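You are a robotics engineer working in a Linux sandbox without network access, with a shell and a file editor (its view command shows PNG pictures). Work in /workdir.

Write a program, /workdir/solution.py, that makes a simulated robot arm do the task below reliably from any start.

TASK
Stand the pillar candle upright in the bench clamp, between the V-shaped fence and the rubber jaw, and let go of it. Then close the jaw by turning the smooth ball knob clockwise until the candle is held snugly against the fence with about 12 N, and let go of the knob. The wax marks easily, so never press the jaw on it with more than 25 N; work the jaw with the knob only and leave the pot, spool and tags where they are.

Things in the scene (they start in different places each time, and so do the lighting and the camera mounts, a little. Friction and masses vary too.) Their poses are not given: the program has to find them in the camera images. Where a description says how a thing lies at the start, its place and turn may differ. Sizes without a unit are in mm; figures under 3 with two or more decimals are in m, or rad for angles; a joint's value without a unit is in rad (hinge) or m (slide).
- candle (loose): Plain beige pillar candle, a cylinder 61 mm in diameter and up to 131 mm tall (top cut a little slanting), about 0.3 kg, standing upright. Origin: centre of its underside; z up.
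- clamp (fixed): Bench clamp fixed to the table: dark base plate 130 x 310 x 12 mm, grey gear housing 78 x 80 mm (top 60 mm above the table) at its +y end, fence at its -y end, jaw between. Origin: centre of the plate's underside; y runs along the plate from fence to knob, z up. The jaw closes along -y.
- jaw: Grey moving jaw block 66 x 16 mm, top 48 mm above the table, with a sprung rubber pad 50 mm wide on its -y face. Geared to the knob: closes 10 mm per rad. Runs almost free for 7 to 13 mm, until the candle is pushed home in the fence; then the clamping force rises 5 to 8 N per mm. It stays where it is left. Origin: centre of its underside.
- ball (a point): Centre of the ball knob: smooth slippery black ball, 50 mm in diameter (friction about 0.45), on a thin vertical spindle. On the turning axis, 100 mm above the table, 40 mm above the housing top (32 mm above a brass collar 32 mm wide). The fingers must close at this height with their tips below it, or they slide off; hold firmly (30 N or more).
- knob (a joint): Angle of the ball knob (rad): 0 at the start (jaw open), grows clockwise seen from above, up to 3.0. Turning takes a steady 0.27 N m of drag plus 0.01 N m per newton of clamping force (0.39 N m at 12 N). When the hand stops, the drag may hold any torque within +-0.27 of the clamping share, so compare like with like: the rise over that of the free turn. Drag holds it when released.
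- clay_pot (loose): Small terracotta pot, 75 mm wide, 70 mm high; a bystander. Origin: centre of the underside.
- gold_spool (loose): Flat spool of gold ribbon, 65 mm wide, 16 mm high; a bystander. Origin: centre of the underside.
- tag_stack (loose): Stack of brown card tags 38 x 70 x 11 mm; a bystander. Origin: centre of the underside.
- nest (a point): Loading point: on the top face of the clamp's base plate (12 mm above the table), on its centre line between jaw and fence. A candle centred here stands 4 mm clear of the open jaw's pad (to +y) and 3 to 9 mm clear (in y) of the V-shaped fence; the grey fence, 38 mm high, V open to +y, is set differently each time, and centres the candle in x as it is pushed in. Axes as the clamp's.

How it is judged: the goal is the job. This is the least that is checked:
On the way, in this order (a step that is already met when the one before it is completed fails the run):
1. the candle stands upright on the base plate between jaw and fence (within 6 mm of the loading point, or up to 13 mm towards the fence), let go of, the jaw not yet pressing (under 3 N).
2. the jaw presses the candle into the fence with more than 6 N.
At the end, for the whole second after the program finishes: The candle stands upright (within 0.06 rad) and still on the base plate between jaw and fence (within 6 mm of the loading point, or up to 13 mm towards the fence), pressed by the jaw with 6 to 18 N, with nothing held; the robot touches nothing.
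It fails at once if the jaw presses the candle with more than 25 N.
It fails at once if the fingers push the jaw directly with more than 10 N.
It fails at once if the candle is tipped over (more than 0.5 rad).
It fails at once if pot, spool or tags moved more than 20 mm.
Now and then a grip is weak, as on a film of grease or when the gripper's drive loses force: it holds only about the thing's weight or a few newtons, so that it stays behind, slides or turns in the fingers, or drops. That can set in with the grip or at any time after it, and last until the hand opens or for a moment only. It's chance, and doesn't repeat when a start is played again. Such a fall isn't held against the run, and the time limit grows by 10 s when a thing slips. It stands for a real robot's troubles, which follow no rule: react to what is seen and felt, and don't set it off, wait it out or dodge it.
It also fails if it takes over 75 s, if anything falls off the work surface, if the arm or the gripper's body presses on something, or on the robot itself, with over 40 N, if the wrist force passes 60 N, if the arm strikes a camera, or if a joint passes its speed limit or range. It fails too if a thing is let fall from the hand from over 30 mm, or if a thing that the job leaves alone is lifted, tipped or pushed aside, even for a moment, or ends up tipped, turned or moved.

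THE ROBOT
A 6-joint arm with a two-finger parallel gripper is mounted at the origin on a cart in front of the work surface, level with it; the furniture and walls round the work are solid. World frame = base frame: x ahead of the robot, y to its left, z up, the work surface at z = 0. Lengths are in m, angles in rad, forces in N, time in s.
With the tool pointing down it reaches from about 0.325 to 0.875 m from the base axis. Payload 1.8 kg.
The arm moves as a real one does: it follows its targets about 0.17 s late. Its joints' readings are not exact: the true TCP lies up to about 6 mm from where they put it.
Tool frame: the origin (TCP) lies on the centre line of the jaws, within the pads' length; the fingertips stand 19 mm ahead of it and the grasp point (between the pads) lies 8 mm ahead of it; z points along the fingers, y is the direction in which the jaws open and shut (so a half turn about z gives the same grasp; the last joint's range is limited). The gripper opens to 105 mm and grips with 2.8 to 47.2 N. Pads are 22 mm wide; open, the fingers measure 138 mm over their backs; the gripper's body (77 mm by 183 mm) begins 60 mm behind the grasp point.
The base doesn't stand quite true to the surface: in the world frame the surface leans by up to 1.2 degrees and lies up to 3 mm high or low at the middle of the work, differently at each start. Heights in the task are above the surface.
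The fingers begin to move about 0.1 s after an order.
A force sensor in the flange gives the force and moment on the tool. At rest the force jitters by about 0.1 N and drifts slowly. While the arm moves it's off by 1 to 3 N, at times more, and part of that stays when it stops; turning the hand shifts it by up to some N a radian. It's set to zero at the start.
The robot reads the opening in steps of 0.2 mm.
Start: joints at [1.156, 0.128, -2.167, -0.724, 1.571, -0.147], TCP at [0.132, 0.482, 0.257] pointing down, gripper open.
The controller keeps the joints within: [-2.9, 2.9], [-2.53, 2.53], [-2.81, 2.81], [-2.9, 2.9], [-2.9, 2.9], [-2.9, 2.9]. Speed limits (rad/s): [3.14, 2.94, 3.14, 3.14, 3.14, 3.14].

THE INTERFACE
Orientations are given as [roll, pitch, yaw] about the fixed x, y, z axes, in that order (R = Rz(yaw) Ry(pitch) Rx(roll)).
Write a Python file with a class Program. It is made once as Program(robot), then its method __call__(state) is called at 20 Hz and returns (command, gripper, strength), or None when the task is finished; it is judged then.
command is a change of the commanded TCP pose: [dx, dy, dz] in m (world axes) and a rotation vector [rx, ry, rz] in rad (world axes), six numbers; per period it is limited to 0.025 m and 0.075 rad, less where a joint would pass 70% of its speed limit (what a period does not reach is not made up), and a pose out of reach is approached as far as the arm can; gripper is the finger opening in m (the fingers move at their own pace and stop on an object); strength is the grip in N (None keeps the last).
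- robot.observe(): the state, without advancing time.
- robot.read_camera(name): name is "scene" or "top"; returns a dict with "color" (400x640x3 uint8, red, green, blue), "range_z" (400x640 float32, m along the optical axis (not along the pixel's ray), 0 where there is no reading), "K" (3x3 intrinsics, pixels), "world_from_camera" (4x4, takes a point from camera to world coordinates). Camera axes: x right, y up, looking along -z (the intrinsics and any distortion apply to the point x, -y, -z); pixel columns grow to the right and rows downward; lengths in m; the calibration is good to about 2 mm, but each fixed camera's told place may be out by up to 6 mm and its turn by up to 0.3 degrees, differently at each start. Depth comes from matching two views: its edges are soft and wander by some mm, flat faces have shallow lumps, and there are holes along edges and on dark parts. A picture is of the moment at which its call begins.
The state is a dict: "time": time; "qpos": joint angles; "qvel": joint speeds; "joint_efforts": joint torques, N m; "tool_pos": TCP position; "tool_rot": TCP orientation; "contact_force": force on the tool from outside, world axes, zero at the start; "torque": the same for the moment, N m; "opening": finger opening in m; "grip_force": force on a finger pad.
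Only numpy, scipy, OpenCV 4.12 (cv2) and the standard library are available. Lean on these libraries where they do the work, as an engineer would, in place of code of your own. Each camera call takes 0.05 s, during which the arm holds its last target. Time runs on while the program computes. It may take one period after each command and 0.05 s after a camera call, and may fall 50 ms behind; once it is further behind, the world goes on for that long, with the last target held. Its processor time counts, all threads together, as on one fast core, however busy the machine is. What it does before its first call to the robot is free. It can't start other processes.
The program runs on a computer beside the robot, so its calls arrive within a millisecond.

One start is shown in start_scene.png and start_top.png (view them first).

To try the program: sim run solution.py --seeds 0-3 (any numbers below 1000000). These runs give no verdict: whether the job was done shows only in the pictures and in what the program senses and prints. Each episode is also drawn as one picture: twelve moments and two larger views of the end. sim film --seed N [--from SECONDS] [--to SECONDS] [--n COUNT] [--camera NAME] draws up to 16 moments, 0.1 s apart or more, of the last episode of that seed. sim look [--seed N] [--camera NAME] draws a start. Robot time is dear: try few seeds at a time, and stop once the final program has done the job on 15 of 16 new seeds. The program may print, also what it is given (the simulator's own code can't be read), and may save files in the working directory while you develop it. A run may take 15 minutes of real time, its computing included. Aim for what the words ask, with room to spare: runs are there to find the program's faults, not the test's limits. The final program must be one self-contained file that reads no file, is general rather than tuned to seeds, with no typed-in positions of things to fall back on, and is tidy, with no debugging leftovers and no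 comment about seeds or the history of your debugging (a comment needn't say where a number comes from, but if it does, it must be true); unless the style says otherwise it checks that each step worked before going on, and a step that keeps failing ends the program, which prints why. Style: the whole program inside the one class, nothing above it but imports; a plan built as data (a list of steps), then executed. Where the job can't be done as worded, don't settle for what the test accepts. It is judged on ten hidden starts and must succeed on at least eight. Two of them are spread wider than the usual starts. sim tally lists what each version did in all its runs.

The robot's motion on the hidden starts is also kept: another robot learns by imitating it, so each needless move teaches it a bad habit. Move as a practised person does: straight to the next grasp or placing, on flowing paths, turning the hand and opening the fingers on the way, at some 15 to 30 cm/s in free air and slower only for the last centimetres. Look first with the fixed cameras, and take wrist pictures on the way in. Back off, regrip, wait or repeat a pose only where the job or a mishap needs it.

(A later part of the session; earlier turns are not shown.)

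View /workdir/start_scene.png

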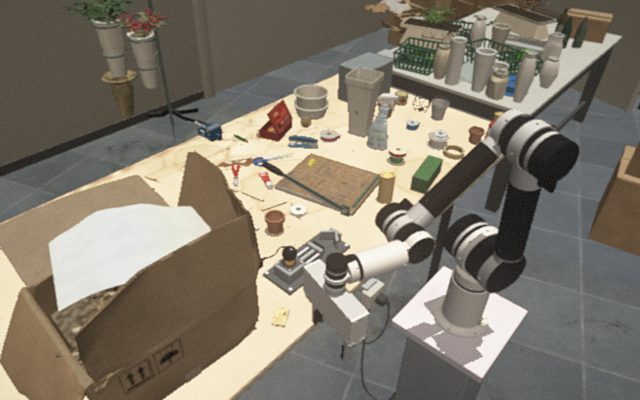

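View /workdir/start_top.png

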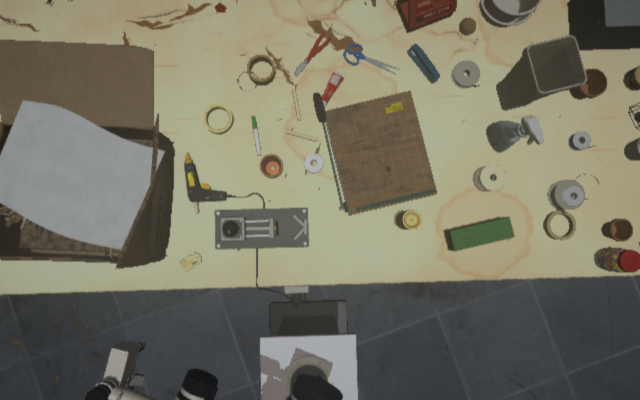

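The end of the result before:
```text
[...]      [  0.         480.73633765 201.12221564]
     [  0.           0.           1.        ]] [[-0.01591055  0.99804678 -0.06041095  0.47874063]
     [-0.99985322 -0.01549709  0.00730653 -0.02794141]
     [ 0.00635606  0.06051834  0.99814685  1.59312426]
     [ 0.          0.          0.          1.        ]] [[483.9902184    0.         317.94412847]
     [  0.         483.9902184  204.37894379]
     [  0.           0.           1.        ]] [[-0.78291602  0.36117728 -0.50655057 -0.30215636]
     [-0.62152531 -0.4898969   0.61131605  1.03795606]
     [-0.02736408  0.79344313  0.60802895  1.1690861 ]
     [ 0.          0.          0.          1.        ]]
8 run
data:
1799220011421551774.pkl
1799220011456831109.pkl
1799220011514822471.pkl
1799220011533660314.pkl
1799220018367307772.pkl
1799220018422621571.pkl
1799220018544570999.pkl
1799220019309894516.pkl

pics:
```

```bash
cd /workdir/data; i=0; for n in 456831109 533660314 421551774 514822471 367307772 422621571 544570999 309894516; do mv *$n.pkl s$i.pkl; i=$((i+1)); done; cd ..
cat > v.py <<'E'
import pickle,numpy as np,cv2
ims=[];sc=[]
for i in range(8):
    d=pickle.load(open(f'data/s{i}.pkl','rb'))
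    ims.append(cv2.resize(d['top'][0]['color'][90:320,140:520,::-1],None,fx=2,fy=2,interpolation=cv2.INTER_CUBIC))
    sc.append(cv2.resize(d['scene'][0]['color'][120:350,160:540,::-1],None,fx=2,fy=2,interpolation=cv2.INTER_CUBIC))
for n,a in(('a',ims),('b',sc)):
  cv2.imwrite(f'pics/{n}.png',np.vstack([np.hstack(a[i:i+2]) for i in range(0,8,2)]))
E
python3 v.py
```

View /workdir/pics/a.png

View /workdir/pics/b.png

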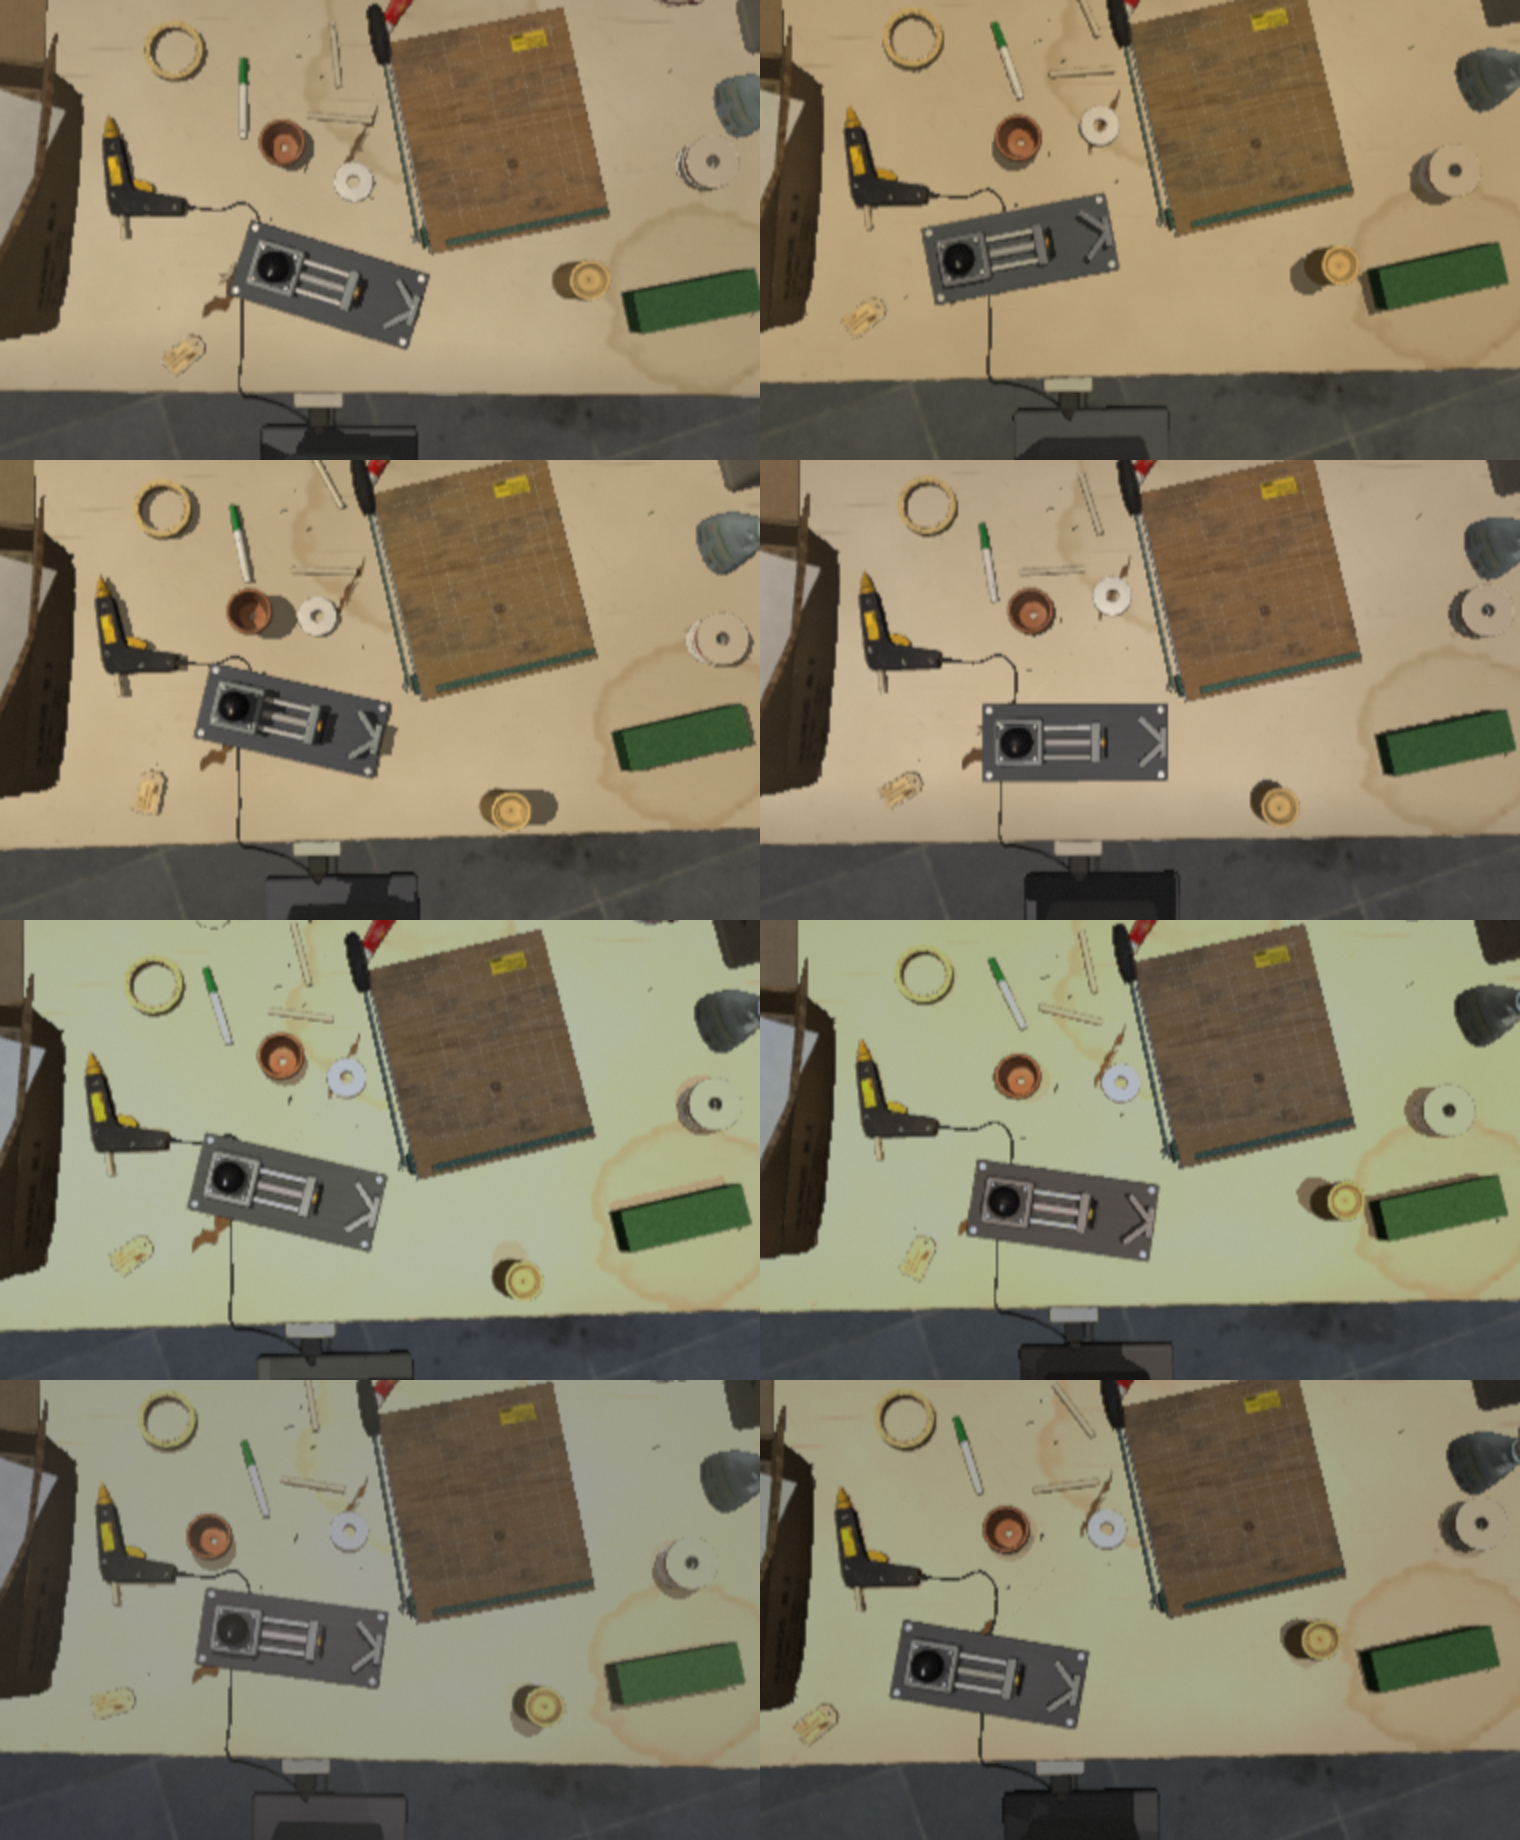

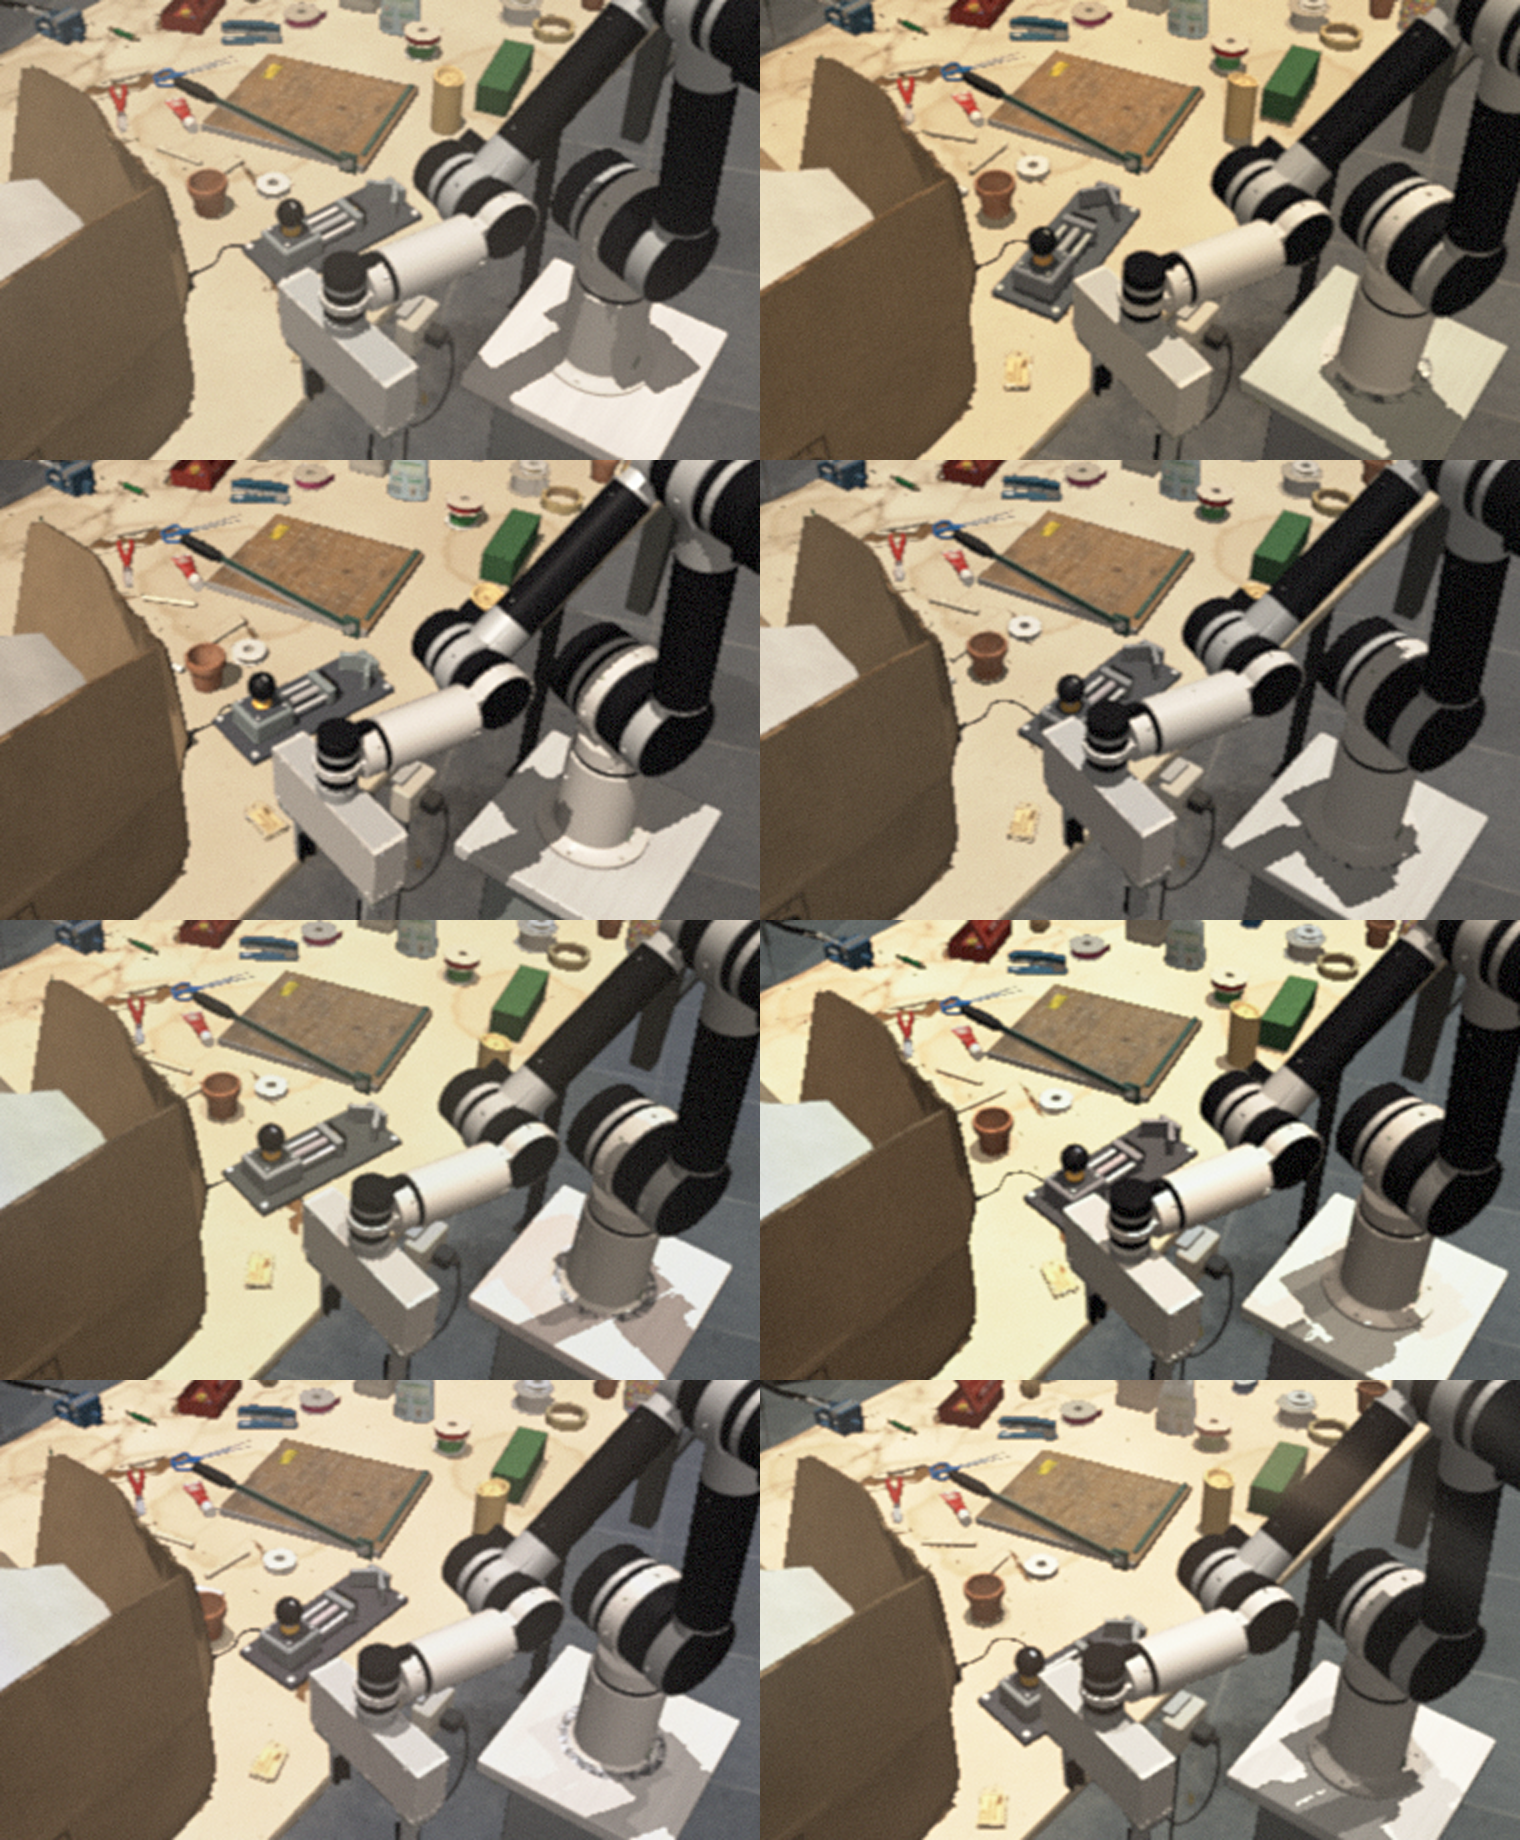

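```bash
cd /workdir; cat > u.py <<'E'
import pickle,numpy as np,cv2
def load(i): return pickle.load(open(f'data/s{i}.pkl','rb'))
def cloud(c,z=None):
    z=c['range_z'] if z is None else z
    K=c['K'];v,u=np.mgrid[:400,:640]
    p=np.stack([(u-K[0,2])/K[0,0]*z,-(v-K[1,2])/K[1,1]*z,-z],-1)
    T=c['world_from_camera'];P=p@T[:3,:3].T+T[:3,3];P[z==0]=np.nan
    return P
def cm(h,lo,hi):
    im=cv2.applyColorMap(np.uint8(np.clip((np.nan_to_num(h)-lo)/(hi-lo),0,1)*255),cv2.COLORMAP_TURBO);im[np.isnan(h)]=0;return im
E
cat > v.py <<'E'
from u import *
d=load(0);print(d['top'][0].keys())
rows=[]
for i in (0,1,5):
    d=load(i)
    P=cloud(d['top'][0]);P2=cloud(d['top'][1])
    print(np.nanstd((P-P2)[150:280,200:450,2]),np.nanmedian(abs(P-P2)[150:280,200:450,2]))
    f=lambda a:cv2.resize(a[170:290,220:470],None,fx=4,fy=4,interpolation=cv2.INTER_NEAREST)
    rows.append(np.hstack([f(d['top'][0]['color'][...,::-1]),f(cm(P[...,2],-.02,.14))]))
cv2.imwrite('pics/a.png',np.vstack(rows))
d=load(0)
cv2.imwrite('pics/b.png',np.vstack([cv2.resize(cm(cloud(d[n][0])[...,2],-.03,.4),None,fx=2,fy=2,interpolation=0) for n in('top','scene')]))
E
python3 v.py
```

View /workdir/pics/a.png

View /workdir/pics/b.png

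```text
dict_keys(['color', 'range_z', 'K', 'world_from_camera'])
0.006291277561932336 0.004160433402569663
0.006729170009778332 0.004352192121423237
0.006590822539683777 0.004362324331325107
```

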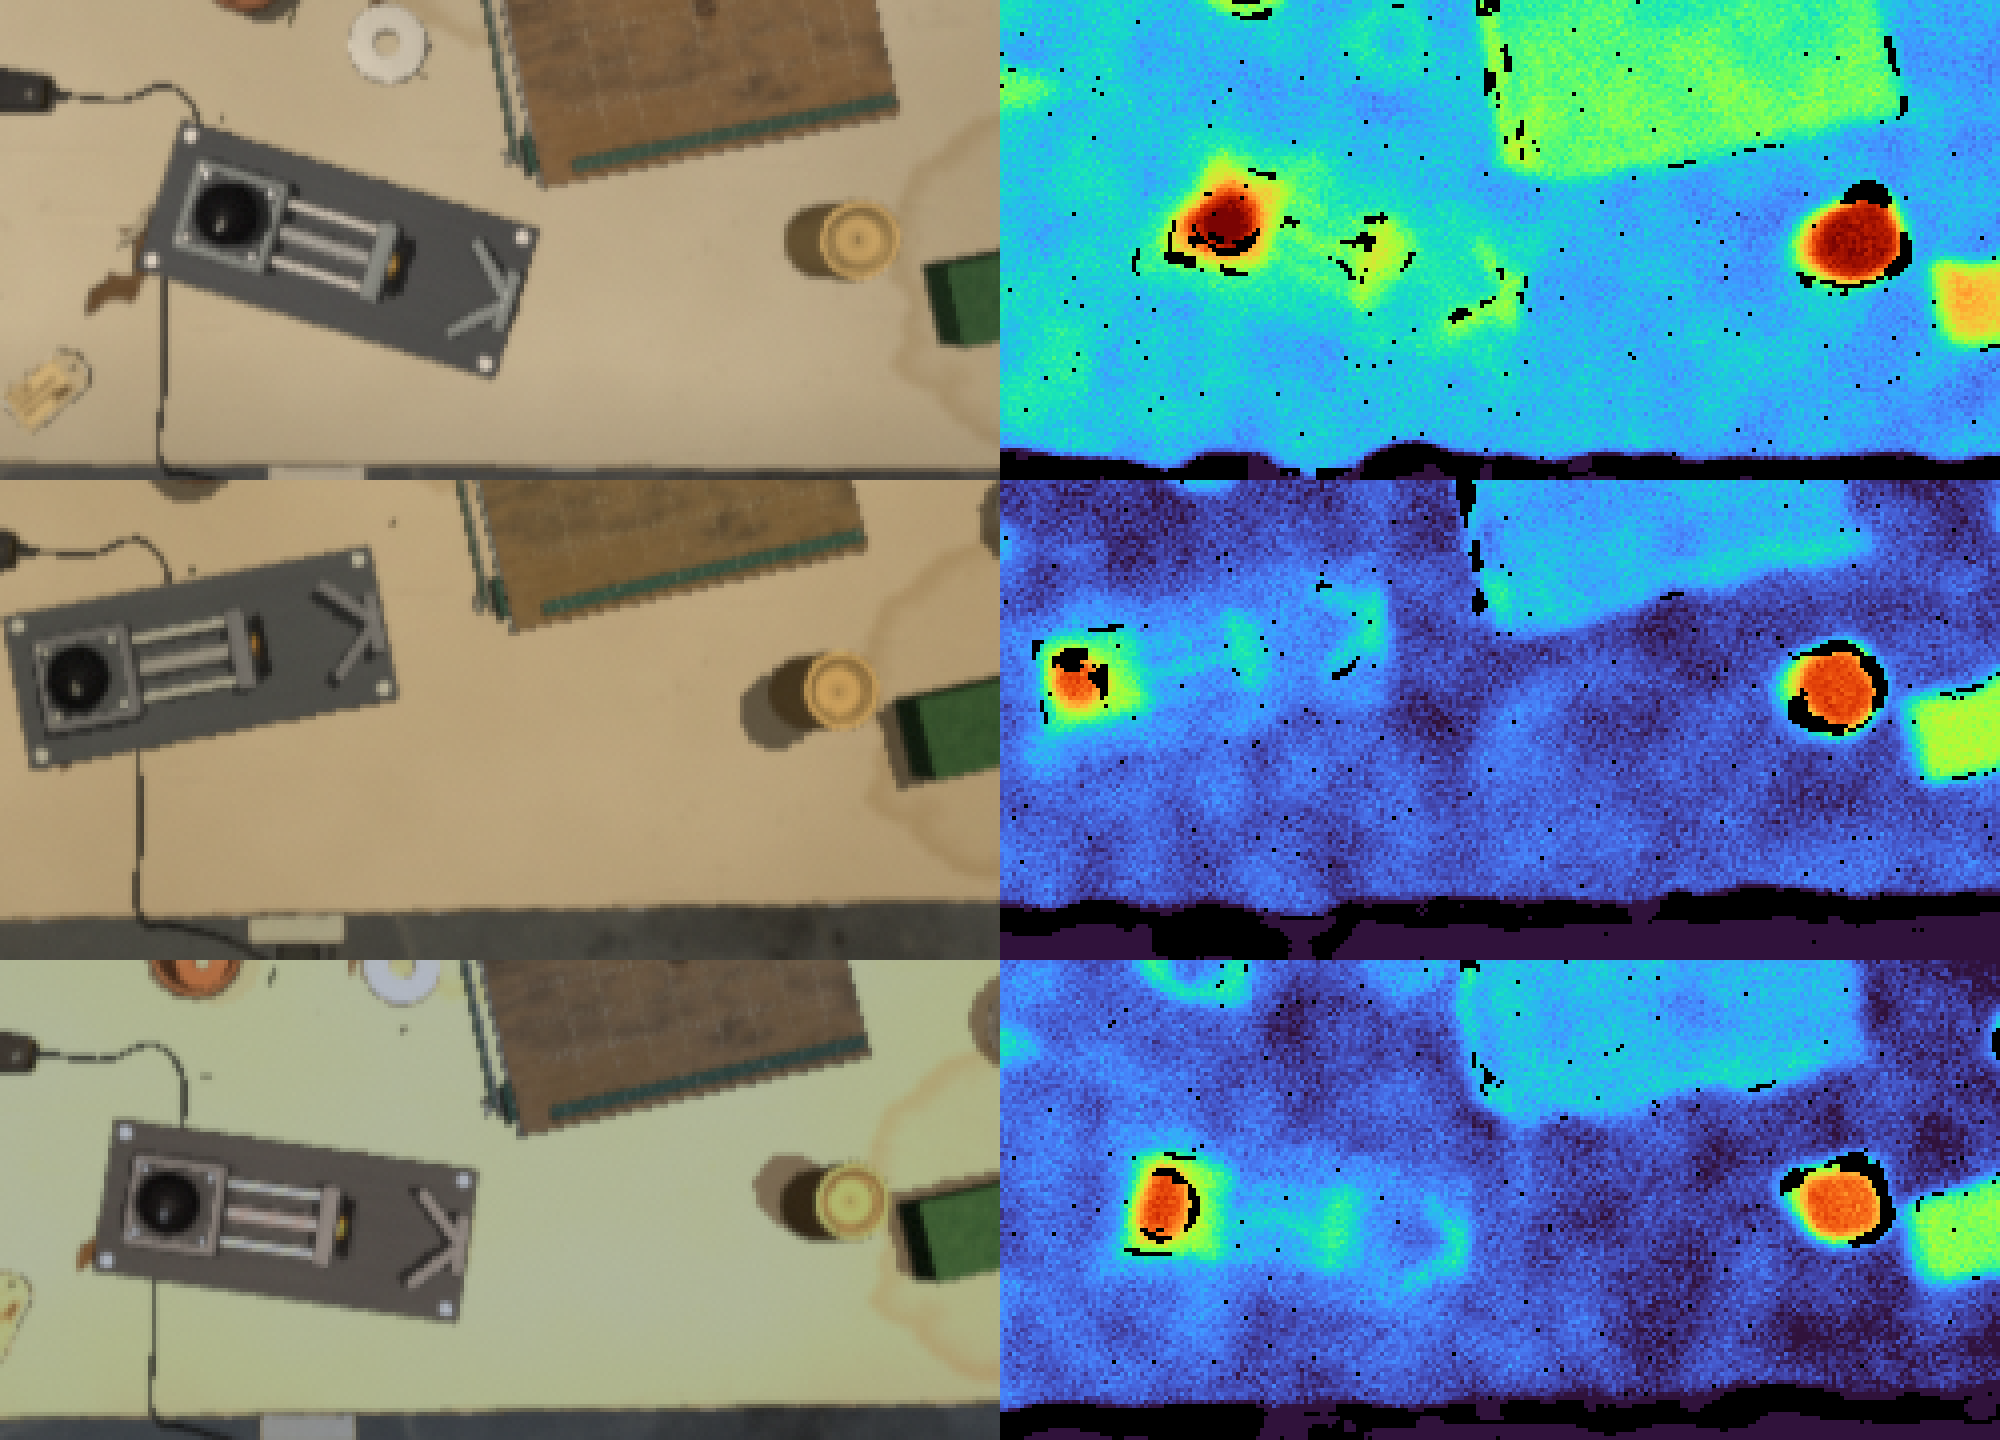

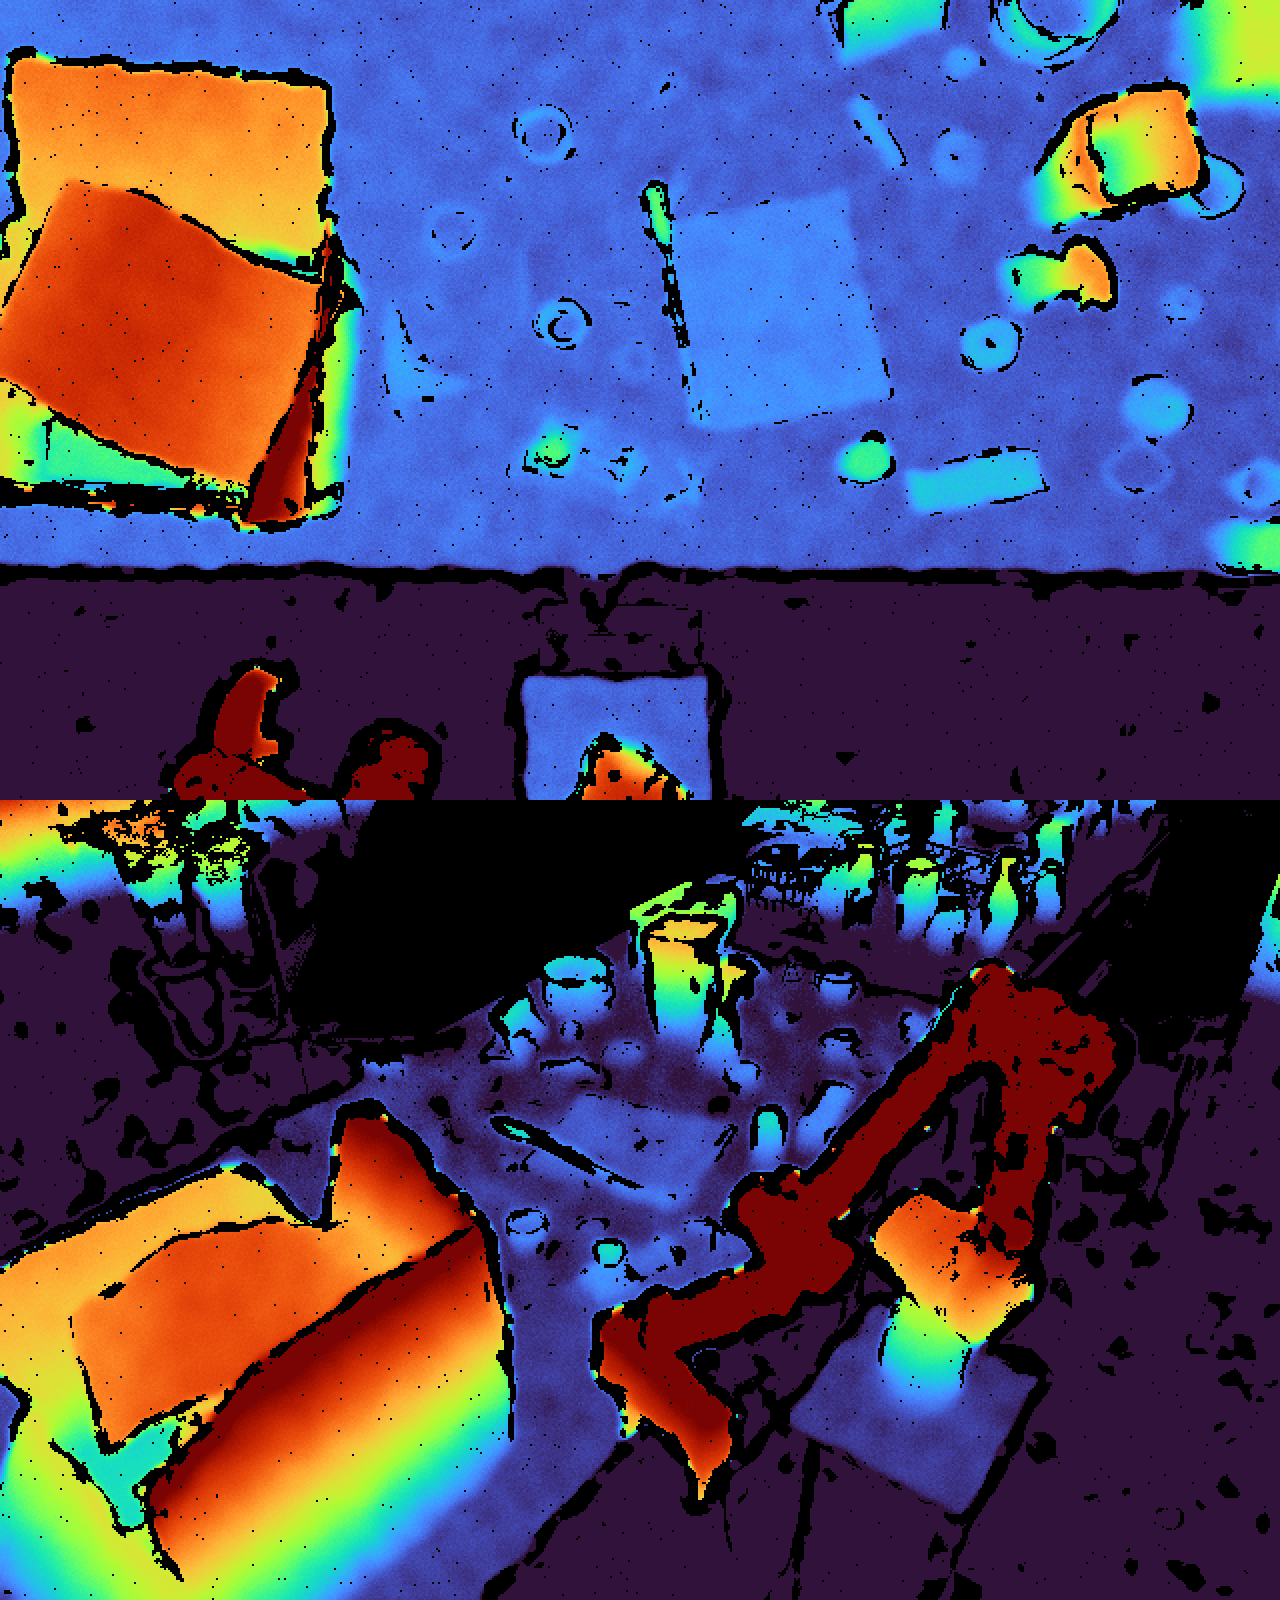

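```bash
cd /workdir; cat > v.py <<'E'
from u import *
from scipy import ndimage as ni, optimize as op
def proj(c,P):
    T=c['world_from_camera'];K=c['K'];p=(P-T[:3,3])@T[:3,:3]
    return np.stack([K[0,2]+K[0,0]*p[...,0]/-p[...,2],K[1,2]+K[1,1]*p[...,1]/p[...,2]],-1)
def plane(P,r=(.28,1.0,-.6,.42)):
    m=(P[...,0]>r[0])&(P[...,0]<r[1])&(P[...,1]>r[2])&(P[...,1]<r[3]);Q=P[m]
    k=abs(Q[:,2]-np.median(Q[:,2]))<.02
    A=np.c_[Q[:,0]-.45,Q[:,1],np.ones(len(Q))]
    for _ in range(6):
        a=np.linalg.lstsq(A[k],Q[k,2],rcond=None)[0];k=abs(A@a-Q[:,2])<.009
    return a
def back(c,uv,z):
    T=c['world_from_camera'];K=c['K'];uv=np.array(uv)
    d=np.stack([(uv[...,0]-K[0,2])/K[0,0],-(uv[...,1]-K[1,2])/K[1,1],-np.ones(uv.shape[:-1])],-1)@T[:3,:3].T
    return T[:3,3]+d*((z-T[2,3])/d[...,2])[...,None]
S=[[(255,227),(235,290),(422,279),(404,342)],[(928,233),(940,298),(1099,200),(1112,264)],[(216,670),(200,733),(383,709),(369,772)],[(989,710),(989,775),(1160,710),(1161,775)],[(210,1140),(195,1204),(379,1180),(364,1243)],[(982,1166),(973,1230),(1152,1190),(1143,1253)],[(209,1595),(201,1659),(380,1617),(372,1681)],[(909,1627),(897,1691),(1082,1657),(1071,1722)]]
out=[]
for i in range(8):
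    d=load(i);c=d['top'][0]
    print(i,'top',plane(cloud(c)).round(4),plane(cloud(c),(.28,.8,-.45,.35)).round(4),'scene',plane(cloud(d['scene'][0])).round(4))
    col=np.mean([x['color'] for x in d['top']],0).astype('f4');g=col.mean(2)
    uv=(np.array(S[i],float)-[760*(i%2),460*(i//2)]+.5)/2-.5+[140,90]
    for _ in range(3):
      for k in range(4):
        o=np.mgrid[-2.5:2.6:.25,-2.5:2.6:.25].reshape(2,-1).T;o=o[np.hypot(*o.T)<2.5]
        v=ni.map_coordinates(g,(uv[k]+o).T[::-1],order=1);w=np.clip(v-(v.max()*.45+.55*np.percentile(v,15)),0,None);uv[k]+=w@o/w.sum()
    W=back(c,uv,.014);n=np.linalg.norm
    print('   ',(1e3*np.array([n(W[0]-W[1]),n(W[2]-W[3]),n(W[0]-W[2]),n(W[1]-W[3])])).round(1),W.mean(0).round(3))
    o=W.mean(0);ey=W[0]+W[1]-W[2]-W[3];ey/=n(ey);ex=np.cross(ey,[0,0,1])
    xx,yy=np.mgrid[.08:-.08:-.0005,.175:-.175:-.0005]
    r=[]
    for z in (.04,.1):
        P=o+xx[...,None]*ex+yy[...,None]*ey;P[...,2]=z
        q=proj(c,P).astype('f4');r.append(cv2.remap(col,q[...,0],q[...,1],cv2.INTER_CUBIC)[...,::-1]*(170/np.median(g[150:280,200:450])))
    out.append(np.hstack(r))
m=np.mean(out,0);np.save('data/mean.npy',np.array(out))
cv2.imwrite('pics/a.png',np.vstack([m]+out[:4]).clip(0,255))
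g=m.mean(2)
print([(175-j*.5,int(g[150:170,j].mean())) for j in range(380,480,2)])
print([(175-j*.5,int(g[125:135,j].mean()+g[185:195,j].mean())//2) for j in range(380,480,2)])
for a in out:
    b=a[:,700:].mean(2)[90:230,70:200]; w=(b<40);print(175-.5*(70+np.nonzero(w)[1].mean()),80-.5*(90+np.nonzero(w)[0].mean()),np.sqrt(w.sum()/np.pi))
E
python3 v.py
```

View /workdir/pics/a.png

```text
0 top [0.0001 0.0123 0.0218] [0.0047 0.0121 0.0219] scene [-0.0169 -0.0059 -0.0066]
    [107.9 108.3 286.9 287.6] [0.496 0.02  0.014]
1 top [-0.0185  0.0031 -0.0042] [-0.0182  0.0028 -0.0044] scene [-0.0106  0.0064 -0.0022]
    [108.3 108.  285.2 286.1] [0.524 0.116 0.014]
2 top [0.0055 0.0157 0.0038] [0.0056 0.0149 0.004 ] scene [ 0.0197  0.0212 -0.0074]
    [107.9 107.7 287.4 287. ] [0.522 0.072 0.014]
3 top [ 0.018   0.0031 -0.0031] [ 0.022   0.0047 -0.003 ] scene [ 0.0271  0.0017 -0.0051]
    [107.9 107.6 285.6 285.1] [0.478 0.03  0.014]
4 top [-0.0119 -0.0026  0.0061] [-0.009  -0.0019  0.006 ] scene [-0.0103 -0.0038  0.0149]
    [107.6 108.6 285.4 286. ] [0.525 0.068 0.014]
5 top [-0.0015  0.0177 -0.0039] [ 0.0006  0.0159 -0.0037] scene [0.0036 0.0109 0.0054]
    [107.8 107.7 285.9 285.5] [0.476 0.05  0.014]
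6 top [-0.0131  0.0015  0.0023] [-0.0111 -0.0018  0.0021] scene [-0.0183  0.      0.0053]
    [108.7 108.8 287.2 287.2] [0.517 0.058 0.014]
7 top [0.0123 0.0174 0.0006] [0.0124 0.0151 0.0007] scene [ 0.0123  0.014  -0.0058]
    [108.4 108.5 287.1 287. ] [0.46  0.147 0.014]
[(-15.0, 146), (-16.0, 147), (-17.0, 147), (-18.0, 147), (-19.0, 147), (-20.0, 147), (-21.0, 147), (-22.0, 147), (-23.0, 145), (-24.0, 142), (-25.0, 135), (-26.0, 127), (-27.0, 121), (-28.0, 121), (-29.0, 125), (-30.0, 131), (-31.0, 136), (-32.0, 138), (-33.0, 139), (-34.0, 140), (-35.0, 140), (-36.0, 140), (-37.0, 140), (-38.0, 138), (-39.0, 135), (-40.0, 129), (-41.0, 120), (-42.0, 111), (-43.0, 105), (-44.0, 103), (-45.0, 106), (-46.0, 111), (-47.0, 113), (-48.0, 108), (-49.0, 96), (-50.0, 80), (-51.0, 64), (-52.0, 51), (-53.0, 43), (-54.0, 39), (-55.0, 39), (-56.0, 43), (-57.0, 50), (-58.0, 58), (-59.0, 64), (-60.0, 68), (-61.0, 72), (-62.0, 75), (-63.0, 76), (-64.0, 77)]
[(-15.0, 81), (-16.0, 81), (-17.0, 81), (-18.0, 82), (-19.0, 82), (-20.0, 81), (-21.0, 79), (-22.0, 77), (-23.0, 74), (-24.0, 73), (-25.0, 74), (-26.0, 78), (-27.0, 87), (-28.0, 100), (-29.0, 115), (-30.0, 127), (-31.0, 136), (-32.0, 139), (-33.0, 140), (-34.0, 140), (-35.0, 140), (-36.0, 140), (-37.0, 140), (-38.0, 139), (-39.0, 136), (-40.0, 129), (-41.0, 117), (-42.0, 101), (-43.0, 84), (-44.0, 71), (-45.0, 62), (-46.0, 58), (-47.0, 55), (-48.0, 51), (-49.0, 46), (-50.0, 41), (-51.0, 37), (-52.0, 35), (-53.0, 34), (-54.0, 35), (-55.0, 39), (-56.0, 45), (-57.0, 52), (-58.0, 59), (-59.0, 64), (-60.0, 68), (-61.0, 71), (-62.0, 73), (-63.0, 75), (-64.0, 77)]
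91.86938075464886 2.4042245892760405 41.98950415963514
92.96823317504503 0.23342066481086476 44.08989084727257
91.0642566191446 1.3895112016293183 39.53354956441949
92.51163007071082 -0.11406773353181165 41.35936808453064
92.52963221195748 2.071640230085407 42.73340399542736
92.74669406719084 2.0570943531093633 42.20500116200085
nan nan 0.0
91.45829636202308 0.49432120674356383 42.35181470309933
[ WARN:0@0.886] global loadsave.cpp:1063 imwrite_ Unsupported depth image for selected encoder is fallbacked to CV_8U.
/workdir/v.py:43: RuntimeWarning: Mean of empty slice.
  b=a[:,700:].mean(2)[90:230,70:200]; w=(b<40);print(175-.5*(70+np.nonzero(w)[1].mean()),80-.5*(90+np.nonzero(w)[0].mean()),np.sqrt(w.sum()/np.pi))
numpy/_core/_methods.py:144: RuntimeWarning: invalid value encountered in scalar divide
  ret = ret.dtype.type(ret / rcount)
```

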